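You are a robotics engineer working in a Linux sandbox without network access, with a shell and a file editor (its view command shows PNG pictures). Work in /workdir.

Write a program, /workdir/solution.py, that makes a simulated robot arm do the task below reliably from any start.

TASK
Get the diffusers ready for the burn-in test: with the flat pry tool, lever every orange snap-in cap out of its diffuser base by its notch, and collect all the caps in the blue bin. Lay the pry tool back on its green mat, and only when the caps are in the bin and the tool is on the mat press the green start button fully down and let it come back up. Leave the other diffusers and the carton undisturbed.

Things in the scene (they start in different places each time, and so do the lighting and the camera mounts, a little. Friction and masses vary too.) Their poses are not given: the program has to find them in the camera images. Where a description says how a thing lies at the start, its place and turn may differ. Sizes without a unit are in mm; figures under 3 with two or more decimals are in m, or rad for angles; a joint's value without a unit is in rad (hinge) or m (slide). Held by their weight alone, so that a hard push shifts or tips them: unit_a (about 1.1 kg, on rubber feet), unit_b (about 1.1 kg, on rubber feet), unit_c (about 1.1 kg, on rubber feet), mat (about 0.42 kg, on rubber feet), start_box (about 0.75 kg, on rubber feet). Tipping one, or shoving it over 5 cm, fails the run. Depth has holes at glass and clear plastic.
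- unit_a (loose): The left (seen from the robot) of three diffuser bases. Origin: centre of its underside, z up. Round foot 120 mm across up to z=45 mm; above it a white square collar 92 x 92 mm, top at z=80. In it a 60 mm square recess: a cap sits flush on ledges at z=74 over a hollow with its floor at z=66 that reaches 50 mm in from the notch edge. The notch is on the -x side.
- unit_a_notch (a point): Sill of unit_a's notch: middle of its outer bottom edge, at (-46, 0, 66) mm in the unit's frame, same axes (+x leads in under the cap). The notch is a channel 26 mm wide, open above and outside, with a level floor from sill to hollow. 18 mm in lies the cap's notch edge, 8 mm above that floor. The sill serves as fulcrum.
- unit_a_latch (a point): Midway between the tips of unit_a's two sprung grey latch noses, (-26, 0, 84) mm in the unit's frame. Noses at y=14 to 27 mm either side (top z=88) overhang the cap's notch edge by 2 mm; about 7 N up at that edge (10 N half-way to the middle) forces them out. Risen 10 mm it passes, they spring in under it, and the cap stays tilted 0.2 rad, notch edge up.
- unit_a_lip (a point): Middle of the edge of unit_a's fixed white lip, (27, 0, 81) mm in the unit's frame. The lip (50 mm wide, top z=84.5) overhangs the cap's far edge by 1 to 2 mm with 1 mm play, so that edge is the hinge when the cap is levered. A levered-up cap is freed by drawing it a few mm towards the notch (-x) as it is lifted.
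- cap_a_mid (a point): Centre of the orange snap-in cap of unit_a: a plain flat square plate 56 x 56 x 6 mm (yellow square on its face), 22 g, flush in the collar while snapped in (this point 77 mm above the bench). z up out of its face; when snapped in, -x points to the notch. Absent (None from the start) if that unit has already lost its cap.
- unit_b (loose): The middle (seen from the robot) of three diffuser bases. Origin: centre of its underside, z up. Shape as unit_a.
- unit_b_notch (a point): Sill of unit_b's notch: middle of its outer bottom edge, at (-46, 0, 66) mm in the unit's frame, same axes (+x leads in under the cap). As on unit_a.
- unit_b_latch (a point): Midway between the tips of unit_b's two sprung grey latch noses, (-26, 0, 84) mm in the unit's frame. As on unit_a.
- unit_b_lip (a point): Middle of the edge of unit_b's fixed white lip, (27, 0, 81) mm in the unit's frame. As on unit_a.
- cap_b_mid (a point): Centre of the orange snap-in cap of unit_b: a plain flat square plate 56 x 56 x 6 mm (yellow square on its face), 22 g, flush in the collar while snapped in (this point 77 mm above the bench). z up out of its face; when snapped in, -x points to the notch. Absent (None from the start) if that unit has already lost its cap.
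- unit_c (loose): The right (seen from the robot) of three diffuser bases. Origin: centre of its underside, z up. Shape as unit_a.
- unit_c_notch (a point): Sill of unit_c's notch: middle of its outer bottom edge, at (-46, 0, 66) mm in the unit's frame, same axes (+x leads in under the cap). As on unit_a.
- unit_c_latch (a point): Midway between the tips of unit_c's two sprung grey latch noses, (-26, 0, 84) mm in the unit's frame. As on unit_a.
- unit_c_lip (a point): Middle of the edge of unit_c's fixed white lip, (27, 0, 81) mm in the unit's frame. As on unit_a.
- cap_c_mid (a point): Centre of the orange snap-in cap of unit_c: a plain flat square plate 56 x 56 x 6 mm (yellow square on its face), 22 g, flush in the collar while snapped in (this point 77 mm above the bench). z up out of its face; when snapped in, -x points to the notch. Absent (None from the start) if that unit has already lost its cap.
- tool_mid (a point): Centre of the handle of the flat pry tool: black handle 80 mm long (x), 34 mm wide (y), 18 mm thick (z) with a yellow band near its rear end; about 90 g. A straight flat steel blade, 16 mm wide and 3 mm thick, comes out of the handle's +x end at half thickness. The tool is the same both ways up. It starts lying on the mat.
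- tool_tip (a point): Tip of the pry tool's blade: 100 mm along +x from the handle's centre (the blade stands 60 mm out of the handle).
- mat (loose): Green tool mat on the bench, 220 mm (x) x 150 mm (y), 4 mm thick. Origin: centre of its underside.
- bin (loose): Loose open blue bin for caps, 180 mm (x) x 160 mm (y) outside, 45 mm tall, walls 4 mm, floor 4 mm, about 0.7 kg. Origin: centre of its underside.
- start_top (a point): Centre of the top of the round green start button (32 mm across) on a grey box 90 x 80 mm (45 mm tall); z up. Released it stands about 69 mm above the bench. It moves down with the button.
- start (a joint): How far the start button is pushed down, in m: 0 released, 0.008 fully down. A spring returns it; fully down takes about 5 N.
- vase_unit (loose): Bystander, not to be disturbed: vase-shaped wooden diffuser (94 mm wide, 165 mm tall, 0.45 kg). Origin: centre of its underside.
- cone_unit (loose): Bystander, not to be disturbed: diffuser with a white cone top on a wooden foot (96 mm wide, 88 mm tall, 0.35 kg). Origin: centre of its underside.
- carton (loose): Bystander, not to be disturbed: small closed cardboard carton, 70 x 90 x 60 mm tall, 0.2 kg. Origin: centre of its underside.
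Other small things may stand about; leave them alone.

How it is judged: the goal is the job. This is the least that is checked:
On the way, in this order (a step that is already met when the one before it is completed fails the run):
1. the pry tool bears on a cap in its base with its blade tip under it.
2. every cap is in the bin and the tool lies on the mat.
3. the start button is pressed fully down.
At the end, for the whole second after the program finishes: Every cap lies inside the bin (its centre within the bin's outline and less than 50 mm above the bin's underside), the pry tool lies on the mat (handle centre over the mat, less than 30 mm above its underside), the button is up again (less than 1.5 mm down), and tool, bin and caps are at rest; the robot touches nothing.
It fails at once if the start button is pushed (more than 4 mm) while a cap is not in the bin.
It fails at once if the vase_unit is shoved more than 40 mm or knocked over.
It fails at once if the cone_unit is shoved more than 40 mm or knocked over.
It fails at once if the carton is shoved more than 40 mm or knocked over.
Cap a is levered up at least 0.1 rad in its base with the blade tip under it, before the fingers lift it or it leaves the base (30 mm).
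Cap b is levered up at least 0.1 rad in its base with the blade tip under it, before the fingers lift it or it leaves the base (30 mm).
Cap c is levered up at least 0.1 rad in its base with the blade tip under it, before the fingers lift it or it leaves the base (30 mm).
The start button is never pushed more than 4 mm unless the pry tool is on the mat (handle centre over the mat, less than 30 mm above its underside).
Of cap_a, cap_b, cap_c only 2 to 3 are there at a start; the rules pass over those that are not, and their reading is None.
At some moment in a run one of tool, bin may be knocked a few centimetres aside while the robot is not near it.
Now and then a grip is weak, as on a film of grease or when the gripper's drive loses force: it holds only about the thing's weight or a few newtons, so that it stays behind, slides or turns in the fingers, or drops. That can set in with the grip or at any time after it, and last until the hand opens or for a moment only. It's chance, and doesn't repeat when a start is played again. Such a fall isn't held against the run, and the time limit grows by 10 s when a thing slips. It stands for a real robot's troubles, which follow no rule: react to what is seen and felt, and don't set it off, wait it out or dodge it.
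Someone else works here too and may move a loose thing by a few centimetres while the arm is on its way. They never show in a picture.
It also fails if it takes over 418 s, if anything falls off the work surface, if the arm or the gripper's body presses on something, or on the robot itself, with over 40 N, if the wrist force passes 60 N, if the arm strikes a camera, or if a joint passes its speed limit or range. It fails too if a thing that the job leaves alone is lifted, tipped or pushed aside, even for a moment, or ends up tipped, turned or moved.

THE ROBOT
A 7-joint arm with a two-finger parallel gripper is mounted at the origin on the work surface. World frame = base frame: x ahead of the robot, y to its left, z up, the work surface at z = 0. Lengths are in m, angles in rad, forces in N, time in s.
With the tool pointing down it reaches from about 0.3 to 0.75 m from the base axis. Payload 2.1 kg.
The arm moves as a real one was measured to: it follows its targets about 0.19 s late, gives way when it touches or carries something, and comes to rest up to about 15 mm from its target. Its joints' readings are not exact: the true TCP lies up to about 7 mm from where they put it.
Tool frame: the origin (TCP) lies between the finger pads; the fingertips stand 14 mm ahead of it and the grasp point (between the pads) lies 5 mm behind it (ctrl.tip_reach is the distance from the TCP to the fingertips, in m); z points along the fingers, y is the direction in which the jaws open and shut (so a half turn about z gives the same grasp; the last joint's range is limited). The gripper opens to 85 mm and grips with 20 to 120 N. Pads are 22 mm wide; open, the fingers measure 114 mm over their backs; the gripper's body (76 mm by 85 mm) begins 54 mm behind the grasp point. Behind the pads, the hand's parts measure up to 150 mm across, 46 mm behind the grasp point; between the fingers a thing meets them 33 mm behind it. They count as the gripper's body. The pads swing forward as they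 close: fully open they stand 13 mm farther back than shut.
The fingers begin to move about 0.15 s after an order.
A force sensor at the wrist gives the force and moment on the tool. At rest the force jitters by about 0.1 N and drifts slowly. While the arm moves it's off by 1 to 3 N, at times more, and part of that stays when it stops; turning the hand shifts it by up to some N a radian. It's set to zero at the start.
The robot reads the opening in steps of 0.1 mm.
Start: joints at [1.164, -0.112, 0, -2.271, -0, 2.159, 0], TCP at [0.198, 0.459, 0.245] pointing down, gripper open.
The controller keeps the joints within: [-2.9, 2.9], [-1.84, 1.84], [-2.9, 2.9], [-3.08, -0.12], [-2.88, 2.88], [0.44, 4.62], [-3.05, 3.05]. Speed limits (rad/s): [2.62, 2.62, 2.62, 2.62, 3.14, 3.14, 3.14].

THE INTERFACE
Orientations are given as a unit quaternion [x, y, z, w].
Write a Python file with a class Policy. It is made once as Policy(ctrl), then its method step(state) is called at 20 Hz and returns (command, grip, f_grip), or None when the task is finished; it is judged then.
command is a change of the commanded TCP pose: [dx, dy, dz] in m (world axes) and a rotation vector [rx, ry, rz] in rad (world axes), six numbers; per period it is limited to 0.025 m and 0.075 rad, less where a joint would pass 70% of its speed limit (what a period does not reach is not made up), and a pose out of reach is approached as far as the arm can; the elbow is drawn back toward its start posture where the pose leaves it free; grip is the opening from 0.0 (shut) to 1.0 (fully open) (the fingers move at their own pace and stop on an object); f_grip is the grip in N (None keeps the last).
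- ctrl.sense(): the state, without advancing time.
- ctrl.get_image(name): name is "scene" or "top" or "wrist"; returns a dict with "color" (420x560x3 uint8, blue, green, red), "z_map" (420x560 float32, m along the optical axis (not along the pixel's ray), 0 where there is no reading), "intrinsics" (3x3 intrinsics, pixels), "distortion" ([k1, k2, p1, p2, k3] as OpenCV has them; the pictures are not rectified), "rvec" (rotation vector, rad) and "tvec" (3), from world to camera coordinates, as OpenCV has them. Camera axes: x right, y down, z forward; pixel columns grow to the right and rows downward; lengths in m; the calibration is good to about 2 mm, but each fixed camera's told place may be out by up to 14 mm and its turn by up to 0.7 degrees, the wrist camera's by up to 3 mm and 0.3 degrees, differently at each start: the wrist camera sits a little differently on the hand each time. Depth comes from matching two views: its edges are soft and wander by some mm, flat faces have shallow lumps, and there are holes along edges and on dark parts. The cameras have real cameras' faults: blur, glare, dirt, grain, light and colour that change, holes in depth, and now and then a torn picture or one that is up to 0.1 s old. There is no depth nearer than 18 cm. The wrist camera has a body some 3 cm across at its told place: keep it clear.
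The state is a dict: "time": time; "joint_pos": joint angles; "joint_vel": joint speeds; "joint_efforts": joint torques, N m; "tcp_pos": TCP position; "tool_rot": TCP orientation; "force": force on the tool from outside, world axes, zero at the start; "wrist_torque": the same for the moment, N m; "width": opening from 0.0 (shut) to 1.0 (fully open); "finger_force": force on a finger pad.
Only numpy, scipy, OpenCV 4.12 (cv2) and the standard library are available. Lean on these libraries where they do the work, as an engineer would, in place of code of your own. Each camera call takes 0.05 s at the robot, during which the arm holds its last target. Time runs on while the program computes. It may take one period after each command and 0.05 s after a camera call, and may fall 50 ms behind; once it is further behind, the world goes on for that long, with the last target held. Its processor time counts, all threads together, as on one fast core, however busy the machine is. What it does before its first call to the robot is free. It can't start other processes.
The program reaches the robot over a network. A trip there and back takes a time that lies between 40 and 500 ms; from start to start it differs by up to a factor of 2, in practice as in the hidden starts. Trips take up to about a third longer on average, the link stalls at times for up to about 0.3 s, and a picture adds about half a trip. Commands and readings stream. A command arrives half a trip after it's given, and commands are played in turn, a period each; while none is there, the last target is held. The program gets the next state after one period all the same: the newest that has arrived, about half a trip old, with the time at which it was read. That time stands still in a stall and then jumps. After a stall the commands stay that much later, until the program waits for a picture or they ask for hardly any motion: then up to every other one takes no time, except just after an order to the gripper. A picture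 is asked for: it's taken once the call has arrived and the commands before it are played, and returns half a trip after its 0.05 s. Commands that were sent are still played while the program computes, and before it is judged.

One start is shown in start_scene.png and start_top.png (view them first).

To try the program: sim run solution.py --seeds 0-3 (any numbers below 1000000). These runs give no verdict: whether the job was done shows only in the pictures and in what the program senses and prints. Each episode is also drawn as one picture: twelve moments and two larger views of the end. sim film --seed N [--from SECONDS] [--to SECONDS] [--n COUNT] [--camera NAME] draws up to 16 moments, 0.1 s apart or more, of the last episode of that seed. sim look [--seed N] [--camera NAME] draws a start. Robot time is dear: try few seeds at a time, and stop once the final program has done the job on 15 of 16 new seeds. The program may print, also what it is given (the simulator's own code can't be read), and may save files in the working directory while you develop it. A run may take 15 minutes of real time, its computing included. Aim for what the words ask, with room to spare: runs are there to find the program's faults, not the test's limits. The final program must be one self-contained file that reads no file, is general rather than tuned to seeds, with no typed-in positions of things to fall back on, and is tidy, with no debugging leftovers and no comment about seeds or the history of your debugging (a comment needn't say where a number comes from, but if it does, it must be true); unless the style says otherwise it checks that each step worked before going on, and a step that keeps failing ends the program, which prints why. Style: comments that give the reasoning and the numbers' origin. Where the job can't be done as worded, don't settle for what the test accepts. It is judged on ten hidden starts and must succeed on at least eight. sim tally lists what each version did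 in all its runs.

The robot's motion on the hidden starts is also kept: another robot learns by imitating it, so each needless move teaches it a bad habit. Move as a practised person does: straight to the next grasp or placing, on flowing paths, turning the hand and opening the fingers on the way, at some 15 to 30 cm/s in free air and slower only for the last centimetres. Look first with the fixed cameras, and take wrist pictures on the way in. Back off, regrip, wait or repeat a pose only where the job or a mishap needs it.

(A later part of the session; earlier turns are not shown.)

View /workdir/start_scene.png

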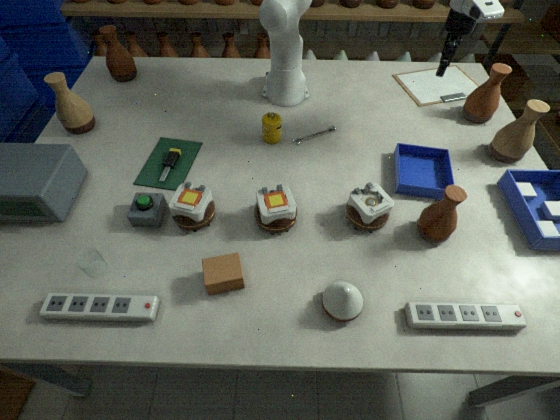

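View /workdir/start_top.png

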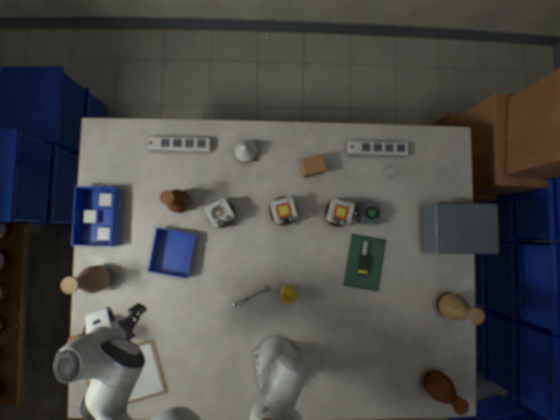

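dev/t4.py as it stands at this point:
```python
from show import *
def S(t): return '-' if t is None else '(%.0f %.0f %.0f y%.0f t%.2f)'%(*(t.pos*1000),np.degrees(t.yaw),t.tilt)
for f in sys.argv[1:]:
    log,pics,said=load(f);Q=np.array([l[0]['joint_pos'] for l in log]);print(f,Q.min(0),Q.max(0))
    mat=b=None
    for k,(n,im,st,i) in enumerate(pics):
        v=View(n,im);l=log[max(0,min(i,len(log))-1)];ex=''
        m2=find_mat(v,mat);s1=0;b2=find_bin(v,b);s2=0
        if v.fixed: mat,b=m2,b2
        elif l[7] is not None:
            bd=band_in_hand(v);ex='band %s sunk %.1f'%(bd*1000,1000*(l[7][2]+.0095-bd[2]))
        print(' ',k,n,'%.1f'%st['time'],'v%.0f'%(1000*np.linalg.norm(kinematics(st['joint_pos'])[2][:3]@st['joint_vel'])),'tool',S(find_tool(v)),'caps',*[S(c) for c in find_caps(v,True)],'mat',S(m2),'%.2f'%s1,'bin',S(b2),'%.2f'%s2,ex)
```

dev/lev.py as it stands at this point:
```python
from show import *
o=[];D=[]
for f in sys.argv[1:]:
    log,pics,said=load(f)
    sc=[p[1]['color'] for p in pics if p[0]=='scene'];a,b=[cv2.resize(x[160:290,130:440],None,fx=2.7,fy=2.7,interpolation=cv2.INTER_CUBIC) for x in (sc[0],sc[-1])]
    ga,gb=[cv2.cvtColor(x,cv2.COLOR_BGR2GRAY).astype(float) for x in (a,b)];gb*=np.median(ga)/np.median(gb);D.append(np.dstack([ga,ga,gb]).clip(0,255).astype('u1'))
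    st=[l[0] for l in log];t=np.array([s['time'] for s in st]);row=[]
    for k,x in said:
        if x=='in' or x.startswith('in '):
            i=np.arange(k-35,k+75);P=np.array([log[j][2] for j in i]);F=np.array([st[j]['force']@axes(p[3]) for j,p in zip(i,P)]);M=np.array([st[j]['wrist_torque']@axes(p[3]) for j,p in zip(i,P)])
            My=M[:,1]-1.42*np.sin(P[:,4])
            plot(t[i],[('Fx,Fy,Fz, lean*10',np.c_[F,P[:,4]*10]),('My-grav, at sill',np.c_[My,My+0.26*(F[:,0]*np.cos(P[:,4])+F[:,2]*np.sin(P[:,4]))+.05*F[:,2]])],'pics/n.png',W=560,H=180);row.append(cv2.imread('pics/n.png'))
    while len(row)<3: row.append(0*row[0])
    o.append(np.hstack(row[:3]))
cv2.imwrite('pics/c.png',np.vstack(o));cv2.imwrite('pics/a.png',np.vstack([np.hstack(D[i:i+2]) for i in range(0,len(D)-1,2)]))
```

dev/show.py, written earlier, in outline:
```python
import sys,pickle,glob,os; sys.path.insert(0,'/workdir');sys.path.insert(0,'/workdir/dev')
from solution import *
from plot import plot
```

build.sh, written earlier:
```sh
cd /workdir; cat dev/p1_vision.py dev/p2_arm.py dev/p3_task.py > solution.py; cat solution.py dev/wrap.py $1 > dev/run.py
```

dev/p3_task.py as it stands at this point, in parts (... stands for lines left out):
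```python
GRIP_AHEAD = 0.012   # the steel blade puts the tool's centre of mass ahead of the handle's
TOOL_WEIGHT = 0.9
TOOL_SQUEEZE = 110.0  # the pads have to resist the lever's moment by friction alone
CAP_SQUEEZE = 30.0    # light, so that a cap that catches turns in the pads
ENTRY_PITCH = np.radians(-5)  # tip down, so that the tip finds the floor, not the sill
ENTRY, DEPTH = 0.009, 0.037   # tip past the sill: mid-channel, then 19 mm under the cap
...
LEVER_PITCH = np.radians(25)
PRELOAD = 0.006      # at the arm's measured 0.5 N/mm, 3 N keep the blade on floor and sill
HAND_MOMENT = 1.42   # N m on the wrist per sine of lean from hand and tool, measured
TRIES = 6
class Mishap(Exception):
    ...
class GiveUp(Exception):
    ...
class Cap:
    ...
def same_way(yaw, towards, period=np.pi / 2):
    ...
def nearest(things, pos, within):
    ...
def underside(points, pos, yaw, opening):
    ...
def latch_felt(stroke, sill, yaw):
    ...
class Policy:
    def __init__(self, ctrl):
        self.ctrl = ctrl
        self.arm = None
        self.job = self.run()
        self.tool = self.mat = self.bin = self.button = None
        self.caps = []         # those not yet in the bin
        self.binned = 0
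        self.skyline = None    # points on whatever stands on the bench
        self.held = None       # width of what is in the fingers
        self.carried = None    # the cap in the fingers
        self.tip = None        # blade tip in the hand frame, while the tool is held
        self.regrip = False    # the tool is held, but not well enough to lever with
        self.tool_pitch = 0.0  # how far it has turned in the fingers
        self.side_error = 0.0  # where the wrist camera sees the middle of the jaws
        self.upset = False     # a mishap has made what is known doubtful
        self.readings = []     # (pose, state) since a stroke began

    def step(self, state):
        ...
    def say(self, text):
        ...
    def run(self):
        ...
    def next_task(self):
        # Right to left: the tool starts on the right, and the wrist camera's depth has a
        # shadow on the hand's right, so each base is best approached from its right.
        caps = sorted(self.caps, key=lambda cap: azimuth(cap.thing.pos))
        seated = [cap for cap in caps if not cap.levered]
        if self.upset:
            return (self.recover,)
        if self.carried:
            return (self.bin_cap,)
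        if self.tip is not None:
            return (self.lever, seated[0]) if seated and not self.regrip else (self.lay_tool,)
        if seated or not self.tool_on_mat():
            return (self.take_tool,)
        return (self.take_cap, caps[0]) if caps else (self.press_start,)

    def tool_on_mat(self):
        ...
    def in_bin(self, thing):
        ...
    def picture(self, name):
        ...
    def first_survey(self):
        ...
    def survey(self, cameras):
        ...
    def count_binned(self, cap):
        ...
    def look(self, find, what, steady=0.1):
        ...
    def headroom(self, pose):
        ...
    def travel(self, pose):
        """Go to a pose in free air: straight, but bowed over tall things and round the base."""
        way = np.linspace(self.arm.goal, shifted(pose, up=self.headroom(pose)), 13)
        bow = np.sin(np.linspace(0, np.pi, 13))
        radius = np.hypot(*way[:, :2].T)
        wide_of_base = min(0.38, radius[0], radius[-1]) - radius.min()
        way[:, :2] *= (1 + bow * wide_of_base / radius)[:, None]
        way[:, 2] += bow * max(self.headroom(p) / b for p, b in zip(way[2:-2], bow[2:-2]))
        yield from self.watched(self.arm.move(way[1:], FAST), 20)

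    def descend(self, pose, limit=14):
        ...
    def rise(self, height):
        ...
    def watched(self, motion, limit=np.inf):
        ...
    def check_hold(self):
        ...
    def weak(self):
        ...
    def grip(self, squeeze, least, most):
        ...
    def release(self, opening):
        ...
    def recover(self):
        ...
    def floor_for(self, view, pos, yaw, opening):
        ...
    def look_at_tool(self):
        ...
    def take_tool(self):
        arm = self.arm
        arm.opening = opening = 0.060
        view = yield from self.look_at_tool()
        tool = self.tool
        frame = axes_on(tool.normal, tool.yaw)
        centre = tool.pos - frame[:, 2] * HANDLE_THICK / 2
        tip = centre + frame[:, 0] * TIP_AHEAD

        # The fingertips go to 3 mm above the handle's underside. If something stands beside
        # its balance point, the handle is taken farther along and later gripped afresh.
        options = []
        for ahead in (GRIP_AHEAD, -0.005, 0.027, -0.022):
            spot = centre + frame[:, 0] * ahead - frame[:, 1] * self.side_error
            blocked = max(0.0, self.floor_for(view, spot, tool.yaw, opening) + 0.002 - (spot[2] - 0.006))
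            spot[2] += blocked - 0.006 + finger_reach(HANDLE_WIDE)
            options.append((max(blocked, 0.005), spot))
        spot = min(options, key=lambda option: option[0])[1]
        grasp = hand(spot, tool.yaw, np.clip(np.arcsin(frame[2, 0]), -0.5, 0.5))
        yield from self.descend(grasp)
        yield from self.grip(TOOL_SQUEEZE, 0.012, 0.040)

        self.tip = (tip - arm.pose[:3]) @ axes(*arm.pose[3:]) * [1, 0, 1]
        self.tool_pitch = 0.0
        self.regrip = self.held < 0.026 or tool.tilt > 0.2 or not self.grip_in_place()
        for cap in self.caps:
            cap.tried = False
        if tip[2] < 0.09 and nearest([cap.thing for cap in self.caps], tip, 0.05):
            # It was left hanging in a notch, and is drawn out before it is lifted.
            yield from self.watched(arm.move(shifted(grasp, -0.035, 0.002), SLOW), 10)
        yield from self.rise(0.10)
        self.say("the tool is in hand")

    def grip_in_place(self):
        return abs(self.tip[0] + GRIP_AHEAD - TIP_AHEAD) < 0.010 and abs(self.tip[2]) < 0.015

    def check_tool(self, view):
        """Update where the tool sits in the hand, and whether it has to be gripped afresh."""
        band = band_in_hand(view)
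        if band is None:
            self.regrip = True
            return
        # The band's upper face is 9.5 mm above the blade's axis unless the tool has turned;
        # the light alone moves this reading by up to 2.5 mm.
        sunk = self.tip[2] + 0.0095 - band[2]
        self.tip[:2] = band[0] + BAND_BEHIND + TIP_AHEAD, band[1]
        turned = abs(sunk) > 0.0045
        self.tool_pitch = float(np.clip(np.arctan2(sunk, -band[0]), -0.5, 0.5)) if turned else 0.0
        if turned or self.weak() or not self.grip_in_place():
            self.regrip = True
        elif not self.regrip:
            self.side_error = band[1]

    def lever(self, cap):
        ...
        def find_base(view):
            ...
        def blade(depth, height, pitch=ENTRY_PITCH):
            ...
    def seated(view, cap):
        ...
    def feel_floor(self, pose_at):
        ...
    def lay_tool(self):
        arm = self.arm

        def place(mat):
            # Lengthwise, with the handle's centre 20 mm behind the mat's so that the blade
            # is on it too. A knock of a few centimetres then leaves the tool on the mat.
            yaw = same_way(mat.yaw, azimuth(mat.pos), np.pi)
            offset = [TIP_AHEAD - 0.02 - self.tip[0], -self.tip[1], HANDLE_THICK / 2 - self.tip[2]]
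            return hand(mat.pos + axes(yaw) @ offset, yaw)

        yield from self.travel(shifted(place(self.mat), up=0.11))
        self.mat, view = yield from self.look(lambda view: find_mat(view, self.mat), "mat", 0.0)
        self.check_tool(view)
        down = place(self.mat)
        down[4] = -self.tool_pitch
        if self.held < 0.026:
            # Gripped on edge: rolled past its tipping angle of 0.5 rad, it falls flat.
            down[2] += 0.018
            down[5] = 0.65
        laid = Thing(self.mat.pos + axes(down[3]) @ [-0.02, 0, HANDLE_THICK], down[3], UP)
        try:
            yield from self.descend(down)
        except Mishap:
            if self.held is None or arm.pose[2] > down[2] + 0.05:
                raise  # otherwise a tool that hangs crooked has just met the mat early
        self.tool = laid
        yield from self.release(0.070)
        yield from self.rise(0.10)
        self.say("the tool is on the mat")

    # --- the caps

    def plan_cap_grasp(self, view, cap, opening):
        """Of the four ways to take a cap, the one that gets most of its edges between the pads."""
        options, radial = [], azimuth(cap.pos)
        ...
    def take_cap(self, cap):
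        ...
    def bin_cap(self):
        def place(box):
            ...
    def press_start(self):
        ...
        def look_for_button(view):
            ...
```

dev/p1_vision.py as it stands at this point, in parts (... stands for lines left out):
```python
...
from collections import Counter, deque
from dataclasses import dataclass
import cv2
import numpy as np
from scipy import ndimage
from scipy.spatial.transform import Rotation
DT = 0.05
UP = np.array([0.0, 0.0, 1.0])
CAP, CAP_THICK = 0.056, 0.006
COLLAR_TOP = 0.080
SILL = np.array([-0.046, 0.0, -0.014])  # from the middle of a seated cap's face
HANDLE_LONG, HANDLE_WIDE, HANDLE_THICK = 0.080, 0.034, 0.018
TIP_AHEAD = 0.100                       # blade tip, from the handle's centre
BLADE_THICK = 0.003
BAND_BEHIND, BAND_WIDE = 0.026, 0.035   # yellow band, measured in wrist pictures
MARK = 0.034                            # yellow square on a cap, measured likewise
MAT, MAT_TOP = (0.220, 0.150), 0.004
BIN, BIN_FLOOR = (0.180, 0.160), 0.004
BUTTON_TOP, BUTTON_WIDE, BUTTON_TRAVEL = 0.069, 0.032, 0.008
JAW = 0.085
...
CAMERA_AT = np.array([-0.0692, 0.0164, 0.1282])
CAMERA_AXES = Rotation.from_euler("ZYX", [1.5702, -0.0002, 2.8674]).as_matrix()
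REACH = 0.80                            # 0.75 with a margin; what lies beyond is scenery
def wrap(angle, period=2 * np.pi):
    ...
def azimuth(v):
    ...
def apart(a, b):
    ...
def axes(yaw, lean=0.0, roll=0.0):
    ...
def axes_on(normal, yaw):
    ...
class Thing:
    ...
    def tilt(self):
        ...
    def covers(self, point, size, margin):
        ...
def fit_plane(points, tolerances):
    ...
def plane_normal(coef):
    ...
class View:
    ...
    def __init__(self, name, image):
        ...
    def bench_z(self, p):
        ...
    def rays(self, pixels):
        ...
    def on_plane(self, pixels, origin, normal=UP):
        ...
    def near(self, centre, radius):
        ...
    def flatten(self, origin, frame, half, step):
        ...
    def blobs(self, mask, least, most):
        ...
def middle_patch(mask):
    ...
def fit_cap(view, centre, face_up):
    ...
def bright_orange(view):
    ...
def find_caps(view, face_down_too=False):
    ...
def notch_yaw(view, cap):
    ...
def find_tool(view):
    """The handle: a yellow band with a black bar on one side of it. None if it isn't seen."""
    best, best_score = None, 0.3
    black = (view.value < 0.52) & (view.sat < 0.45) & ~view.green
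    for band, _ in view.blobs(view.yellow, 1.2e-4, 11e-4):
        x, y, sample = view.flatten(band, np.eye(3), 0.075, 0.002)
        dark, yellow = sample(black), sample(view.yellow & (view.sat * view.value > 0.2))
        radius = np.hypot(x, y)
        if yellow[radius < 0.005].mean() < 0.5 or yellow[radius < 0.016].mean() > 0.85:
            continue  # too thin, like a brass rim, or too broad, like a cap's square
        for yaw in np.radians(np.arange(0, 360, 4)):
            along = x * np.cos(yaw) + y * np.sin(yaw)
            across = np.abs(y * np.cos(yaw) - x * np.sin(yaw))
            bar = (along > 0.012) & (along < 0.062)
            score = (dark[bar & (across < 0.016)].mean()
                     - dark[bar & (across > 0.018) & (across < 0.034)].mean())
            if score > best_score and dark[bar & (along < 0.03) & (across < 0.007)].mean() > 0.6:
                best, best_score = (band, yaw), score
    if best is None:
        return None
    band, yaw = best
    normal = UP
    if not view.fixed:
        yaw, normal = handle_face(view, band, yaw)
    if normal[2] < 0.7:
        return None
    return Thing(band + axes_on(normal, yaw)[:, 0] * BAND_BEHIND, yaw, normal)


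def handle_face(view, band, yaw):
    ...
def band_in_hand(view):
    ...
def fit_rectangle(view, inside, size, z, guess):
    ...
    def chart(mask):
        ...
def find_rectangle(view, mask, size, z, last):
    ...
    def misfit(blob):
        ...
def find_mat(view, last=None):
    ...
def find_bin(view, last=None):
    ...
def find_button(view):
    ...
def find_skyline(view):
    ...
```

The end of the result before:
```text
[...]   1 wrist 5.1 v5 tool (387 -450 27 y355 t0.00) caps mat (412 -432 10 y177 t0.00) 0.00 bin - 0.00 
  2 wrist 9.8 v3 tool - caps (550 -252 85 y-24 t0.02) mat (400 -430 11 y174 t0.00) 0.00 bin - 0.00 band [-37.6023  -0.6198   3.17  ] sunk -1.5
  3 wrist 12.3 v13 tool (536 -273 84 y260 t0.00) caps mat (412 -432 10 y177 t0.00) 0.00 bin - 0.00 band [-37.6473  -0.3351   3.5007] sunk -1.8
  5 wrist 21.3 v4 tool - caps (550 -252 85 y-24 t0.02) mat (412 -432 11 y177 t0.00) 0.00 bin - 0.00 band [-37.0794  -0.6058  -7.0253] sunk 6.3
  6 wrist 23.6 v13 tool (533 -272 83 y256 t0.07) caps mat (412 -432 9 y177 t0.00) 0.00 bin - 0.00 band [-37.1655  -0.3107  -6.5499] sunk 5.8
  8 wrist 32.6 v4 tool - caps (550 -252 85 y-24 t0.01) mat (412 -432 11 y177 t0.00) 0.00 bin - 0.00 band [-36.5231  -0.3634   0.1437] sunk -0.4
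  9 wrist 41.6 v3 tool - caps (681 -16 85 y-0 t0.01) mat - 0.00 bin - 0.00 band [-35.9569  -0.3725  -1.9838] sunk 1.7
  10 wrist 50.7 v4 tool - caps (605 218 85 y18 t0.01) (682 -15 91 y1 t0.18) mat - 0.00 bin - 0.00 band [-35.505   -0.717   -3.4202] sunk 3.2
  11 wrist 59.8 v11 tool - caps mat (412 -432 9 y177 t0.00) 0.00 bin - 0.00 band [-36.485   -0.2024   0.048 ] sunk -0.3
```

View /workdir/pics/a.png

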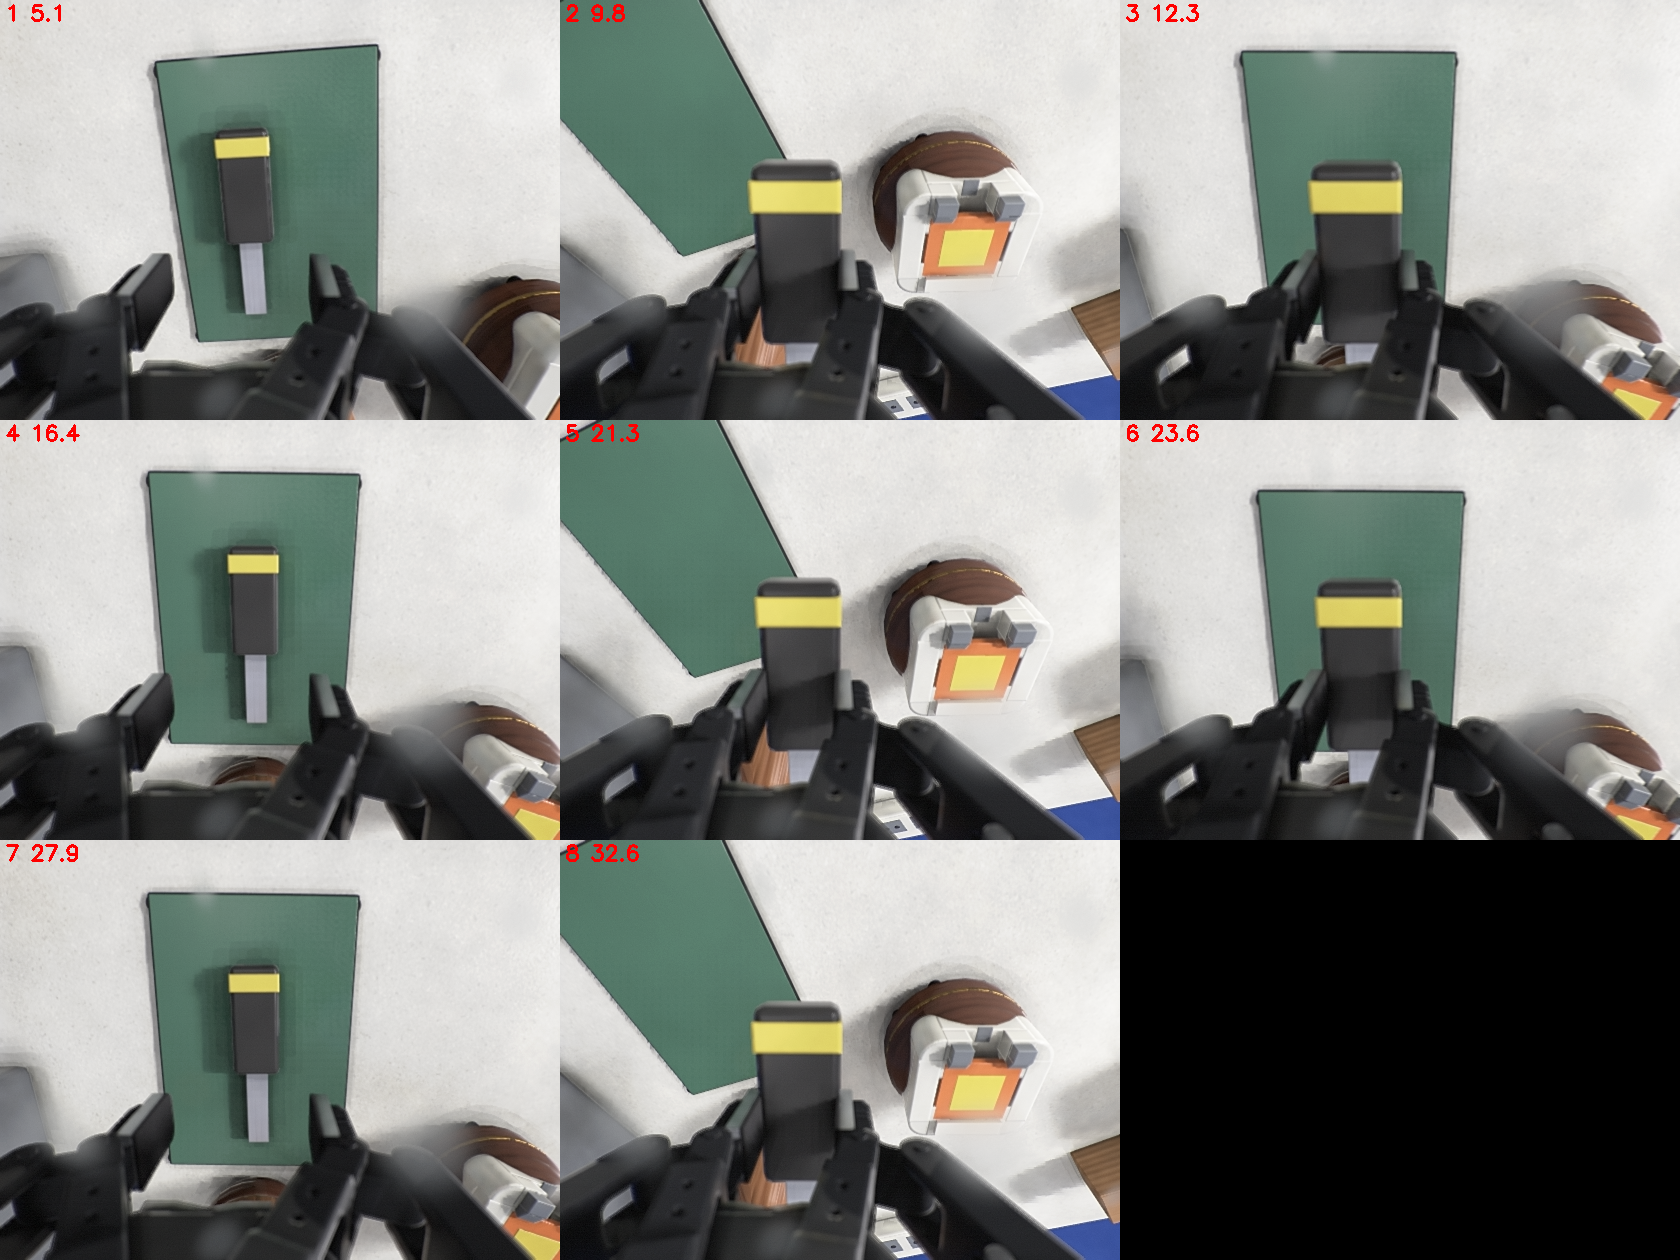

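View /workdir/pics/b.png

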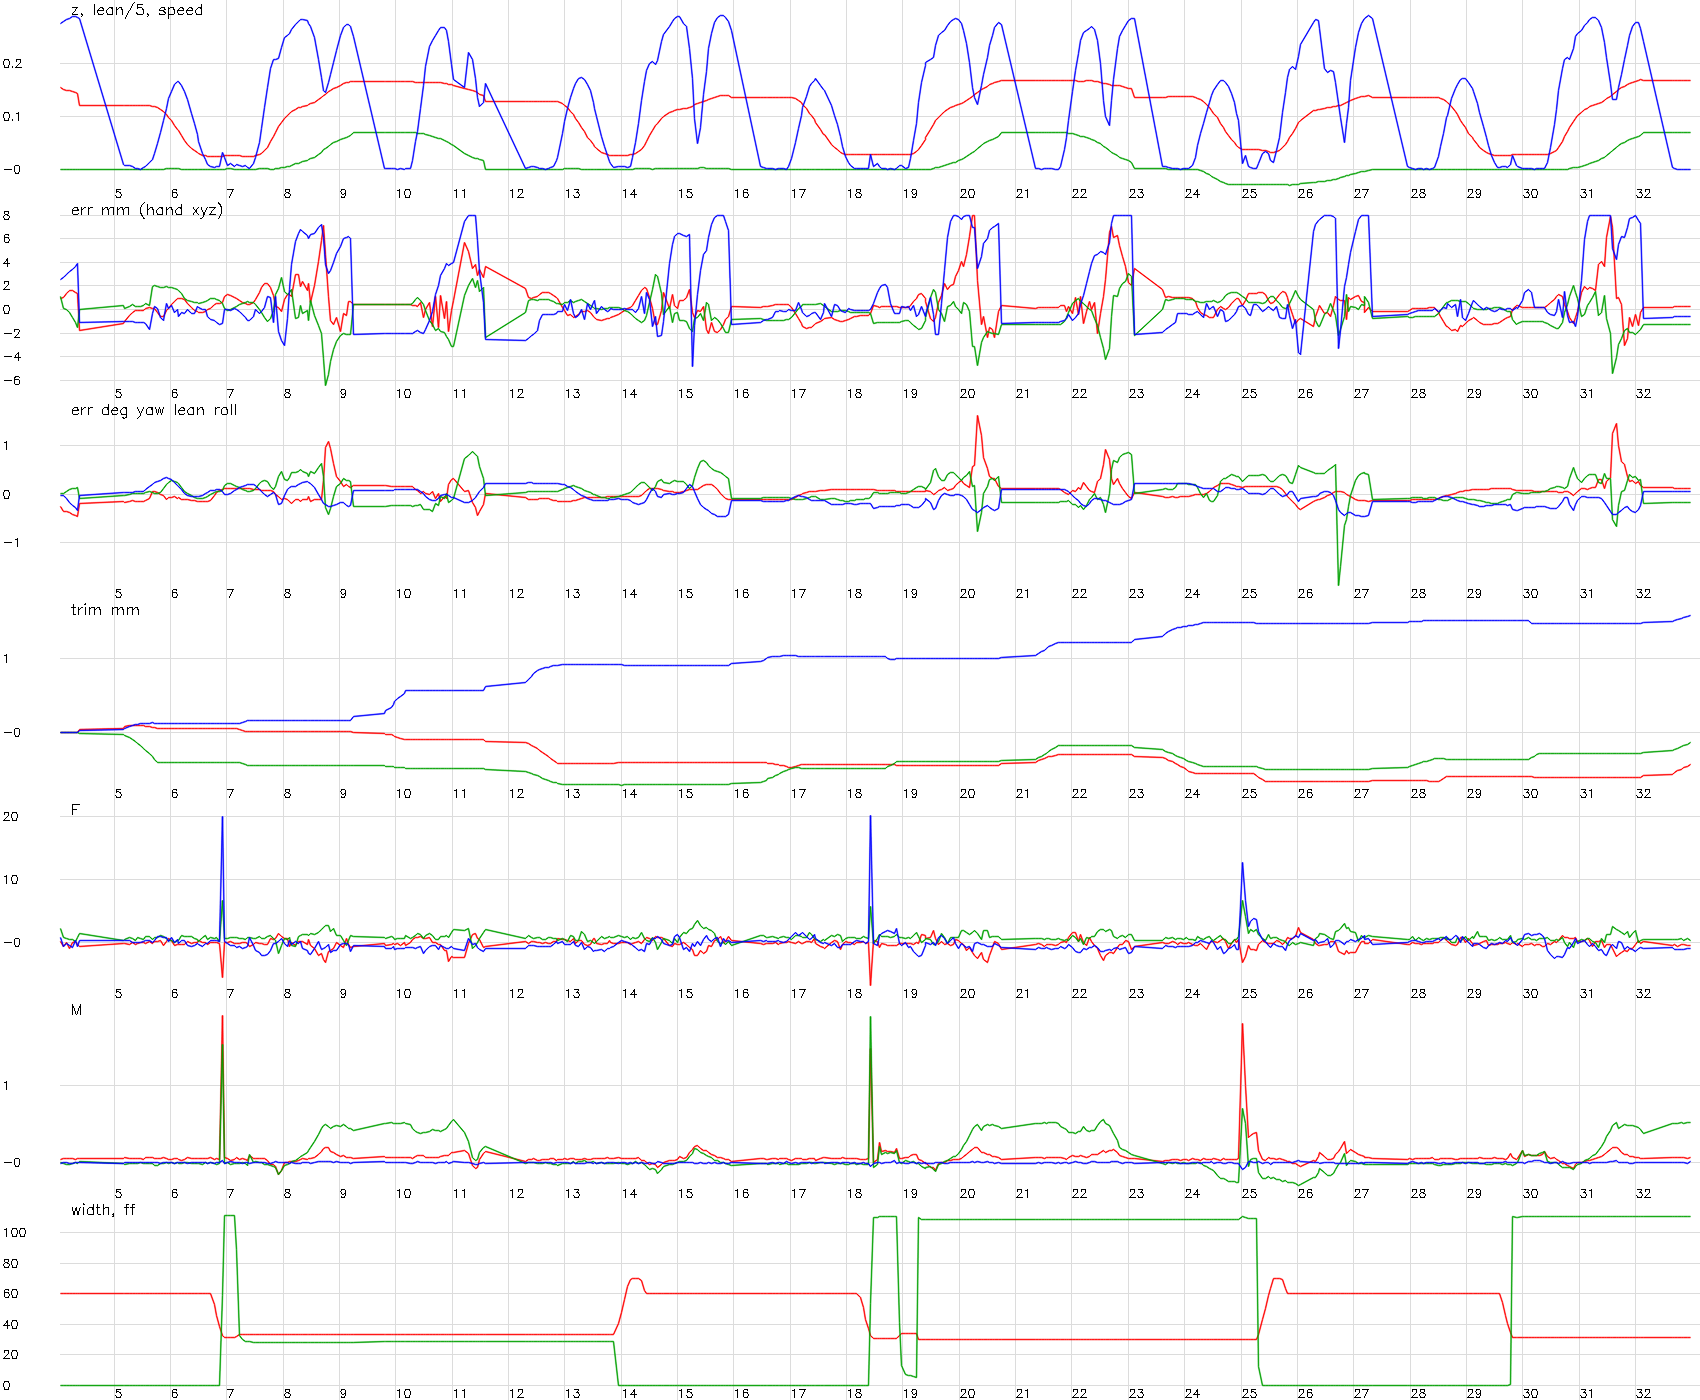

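```bash
cd /workdir; python3 - <<'E'
s=open('dev/p3_task.py').read()
def rep(a,b):
    global s
    assert s.count(a)==1,(s.count(a),a); s=s.replace(a,b)
rep("wide_of_base = min(0.38, radius[0], radius[-1]) - radius.min()","wide_of_base = max(0.0, min(0.38, radius[0], radius[-1]) - radius.min())")
rep("""        # Right to left: the tool starts on the right, and the wrist camera's depth has a
        # shadow on the hand's right, so each base is best approached from its right.
        caps = sorted(self.caps, key=lambda cap: azimuth(cap.thing.pos))
        seated = [cap for cap in caps if not cap.levered]
""","""        # Levering goes from right to left: the wrist camera's depth has a shadow on the
        # hand's right, so each base is looked at from its right. Collecting takes the nearest.
        seated = sorted((cap for cap in self.caps if not cap.levered), key=lambda cap: azimuth(cap.thing.pos))
        caps = sorted(self.caps, key=lambda cap: apart(cap.thing.pos, self.arm.goal))
""")
rep("        self.tool_pitch = 0.0  # how far it has turned in the fingers\n","")
rep("        self.tool_pitch = 0.0\n","")
rep("""        self.tool_pitch = float(np.clip(np.arctan2(sunk, -band[0]), -0.5, 0.5)) if turned else 0.0
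        if turned or""","""        if turned:
            self.tip[2] -= max(sunk, 0.0)
        if turned or""")
rep("        down[4] = -self.tool_pitch\n","")
rep("""        yield from self.rise(0.10)
        self.say("the tool is in hand")
""","""        yield from self.rise(0.10)
        if self.weak() and self.tool_on_mat():
            self.say("the grip has gone weak, so the tool is set back")
            yield from self.descend(grasp)
            yield from self.release(opening)
            yield from self.rise(0.10)
        else:
            self.say("the tool is in hand")
""")
rep("yield from self.release(0.070)\n        yield from self.rise(0.10)","yield from self.release(0.060)\n        yield from self.rise(0.10)")
open('dev/p3_task.py','w').write(s)
s=open('dev/p1_vision.py').read()
rep("""        if yellow[radius < 0.005].mean() < 0.5 or yellow[radius < 0.016].mean() > 0.85:
            continue  # too thin, like a brass rim, or too broad, like a cap's square
""","""        if yellow[radius < 0.005].mean() < 0.5:
            continue  # too thin: a brass rim
        if yellow[radius < 0.016].mean() > 0.85 or sample(bright_orange(view))[radius < 0.025].mean() > 0.15:
            continue  # a cap's square, or what the hand leaves to be seen of one
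""")
open('dev/p1_vision.py','w').write(s)
E
sh dev/build.sh; python3 dev/t4.py 13686 13687 13689 13690 | grep "tool (" | cut -c1-70; python3 dev/lev.py 13686 13687 13689 13690; python3 dev/show.py 13689 8 18
```

View /workdir/pics/b.png

```text
  0 scene 0.4 v0 tool (391 -410 18 y4 t0.00) caps (556 212 80 y12 t0.0
  1 wrist 4.9 v4 tool (382 -409 24 y4 t0.01) caps mat (397 -396 7 y3 t
  12 scene 69.7 v5 tool (381 -401 15 y0 t0.00) caps (367 292 19 y-15 t
  1 top 0.8 v0 tool (419 345 20 y344 t0.00) caps (646 -8 80 y-7 t0.00)
  2 wrist 3.7 v9 tool (431 343 28 y349 t0.01) caps mat (444 342 11 y16
  14 top 67.1 v0 tool (430 412 22 y344 t0.00) caps mat (434 347 4 y168
  15 wrist 71.4 v7 tool (441 412 27 y347 t0.02) caps mat (448 339 12 y
  16 wrist 74.8 v28 tool (441 412 28 y346 t0.02) caps mat (448 339 12 
  0 scene 0.3 v1 tool (383 341 16 y4 t0.00) caps (562 23 80 y7 t0.00) 
  1 top 0.9 v1 tool (371 330 17 y4 t0.00) caps (559 -184 83 y-18 t0.00
  2 wrist 3.4 v11 tool (387 335 27 y11 t0.02) caps mat (414 331 9 y15 
  6 wrist 23.2 v7 tool (395 326 27 y14 t0.01) caps mat (414 331 9 y15 
  13 scene 57.8 v21 tool (342 298 20 y4 t0.00) caps (392 -320 17 y-3 t
  0 scene 0.3 v1 tool (388 -445 12 y352 t0.00) caps (560 -246 83 y-25 
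  1 wrist 5.1 v5 tool (387 -450 27 y355 t0.00) caps mat (412 -432 10 y
  4 wrist 16.4 v7 tool (391 -431 27 y357 t0.01) caps mat (412 -432 10 
  7 wrist 27.9 v7 tool (389 -430 27 y357 t0.01) caps mat (412 -436 10 
  19 scene 94.4 v31 tool (399 -420 18 y356 t0.00) caps (431 468 22 y-5
Traceback (most recent call last):
  File "/workdir/dev/lev.py", line 13, in <module>
    while len(row)<3: row.append(0*row[0])
                                   ~~~^^^
IndexError: list index out of range
```

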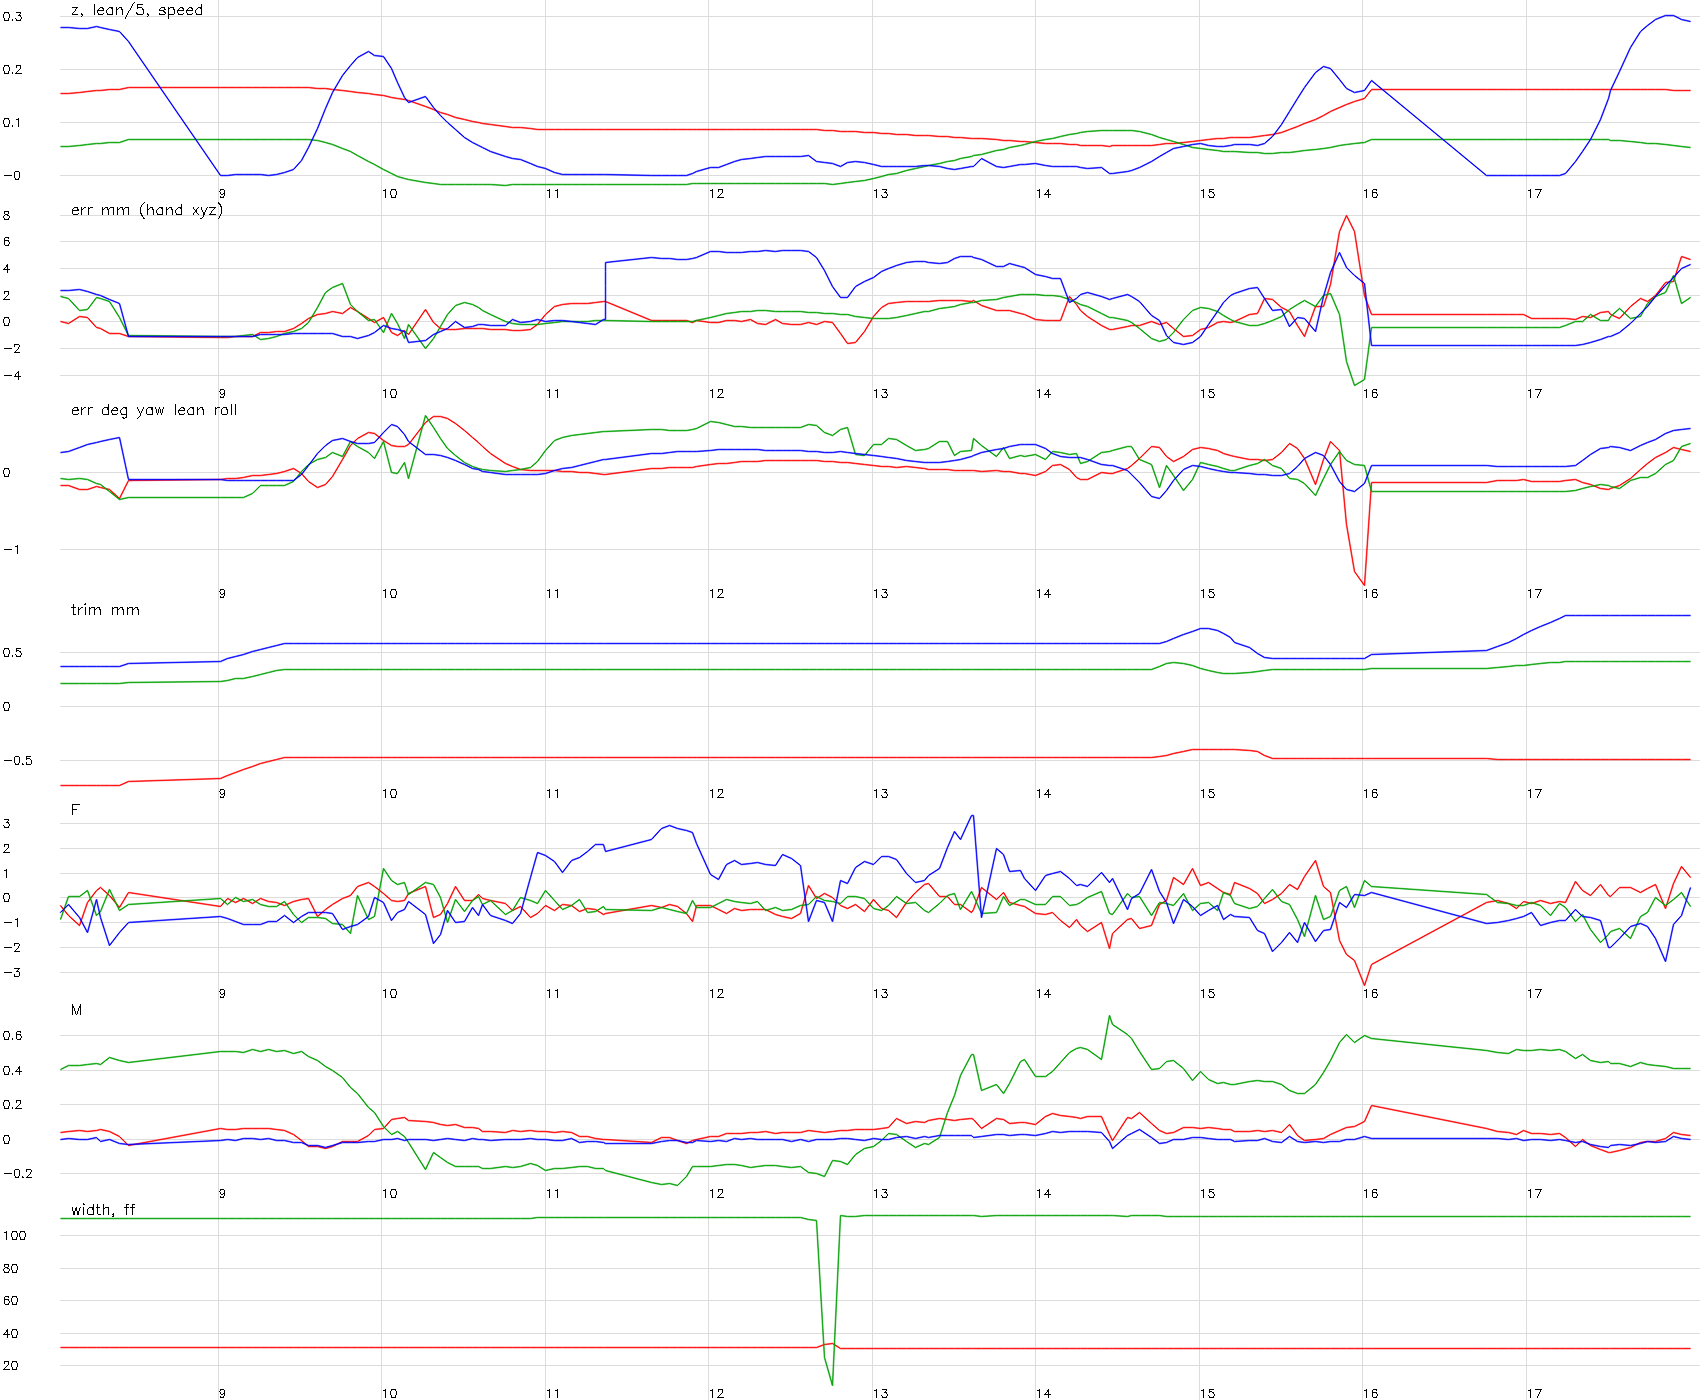

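```bash
cd /workdir; cat > dev/t5.py <<'E'
from show import *
log,pics,said=load(sys.argv[1]);o=[]
for k in map(int,sys.argv[2:]):
    v=View(*pics[k][:2]);c=pics[k][1]['color']
    m=np.dstack([v.blue*200+v.yellow*0,v.green*150+v.yellow*255+bright_orange(v)*100,v.yellow*255+bright_orange(v)*255]).clip(0,255).astype('u1');m[(v.value<.52)&(v.sat<.45)&~v.green]=90
    m[pics[k][1]['z_map']==0]//=2
    o.append(np.hstack([cv2.resize(x,None,fx=1.6,fy=1.6) for x in (c,m)]))
    print(k,[(np.round(b[0],3),len(b[1])) for b in v.blobs(v.yellow,1e-4,22e-4)])
cv2.imwrite('pics/a.png',np.vstack(o))
E
python3 dev/t5.py 13687 0 13
```

View /workdir/pics/a.png

```text
0 [(array([0.29 , 0.739, 0.188]), 54), (array([0.399, 0.346, 0.018]), 54), (array([0.597, 0.164, 0.083]), 112), (array([ 0.635, -0.193,  0.081]), 129), (array([ 0.655, -0.015,  0.08 ]), 137)]
13 [(array([0.276, 0.75 , 0.183]), 38), (array([0.407, 0.417, 0.019]), 37), (array([ 0.405, -0.411,  0.022]), 73)]
```

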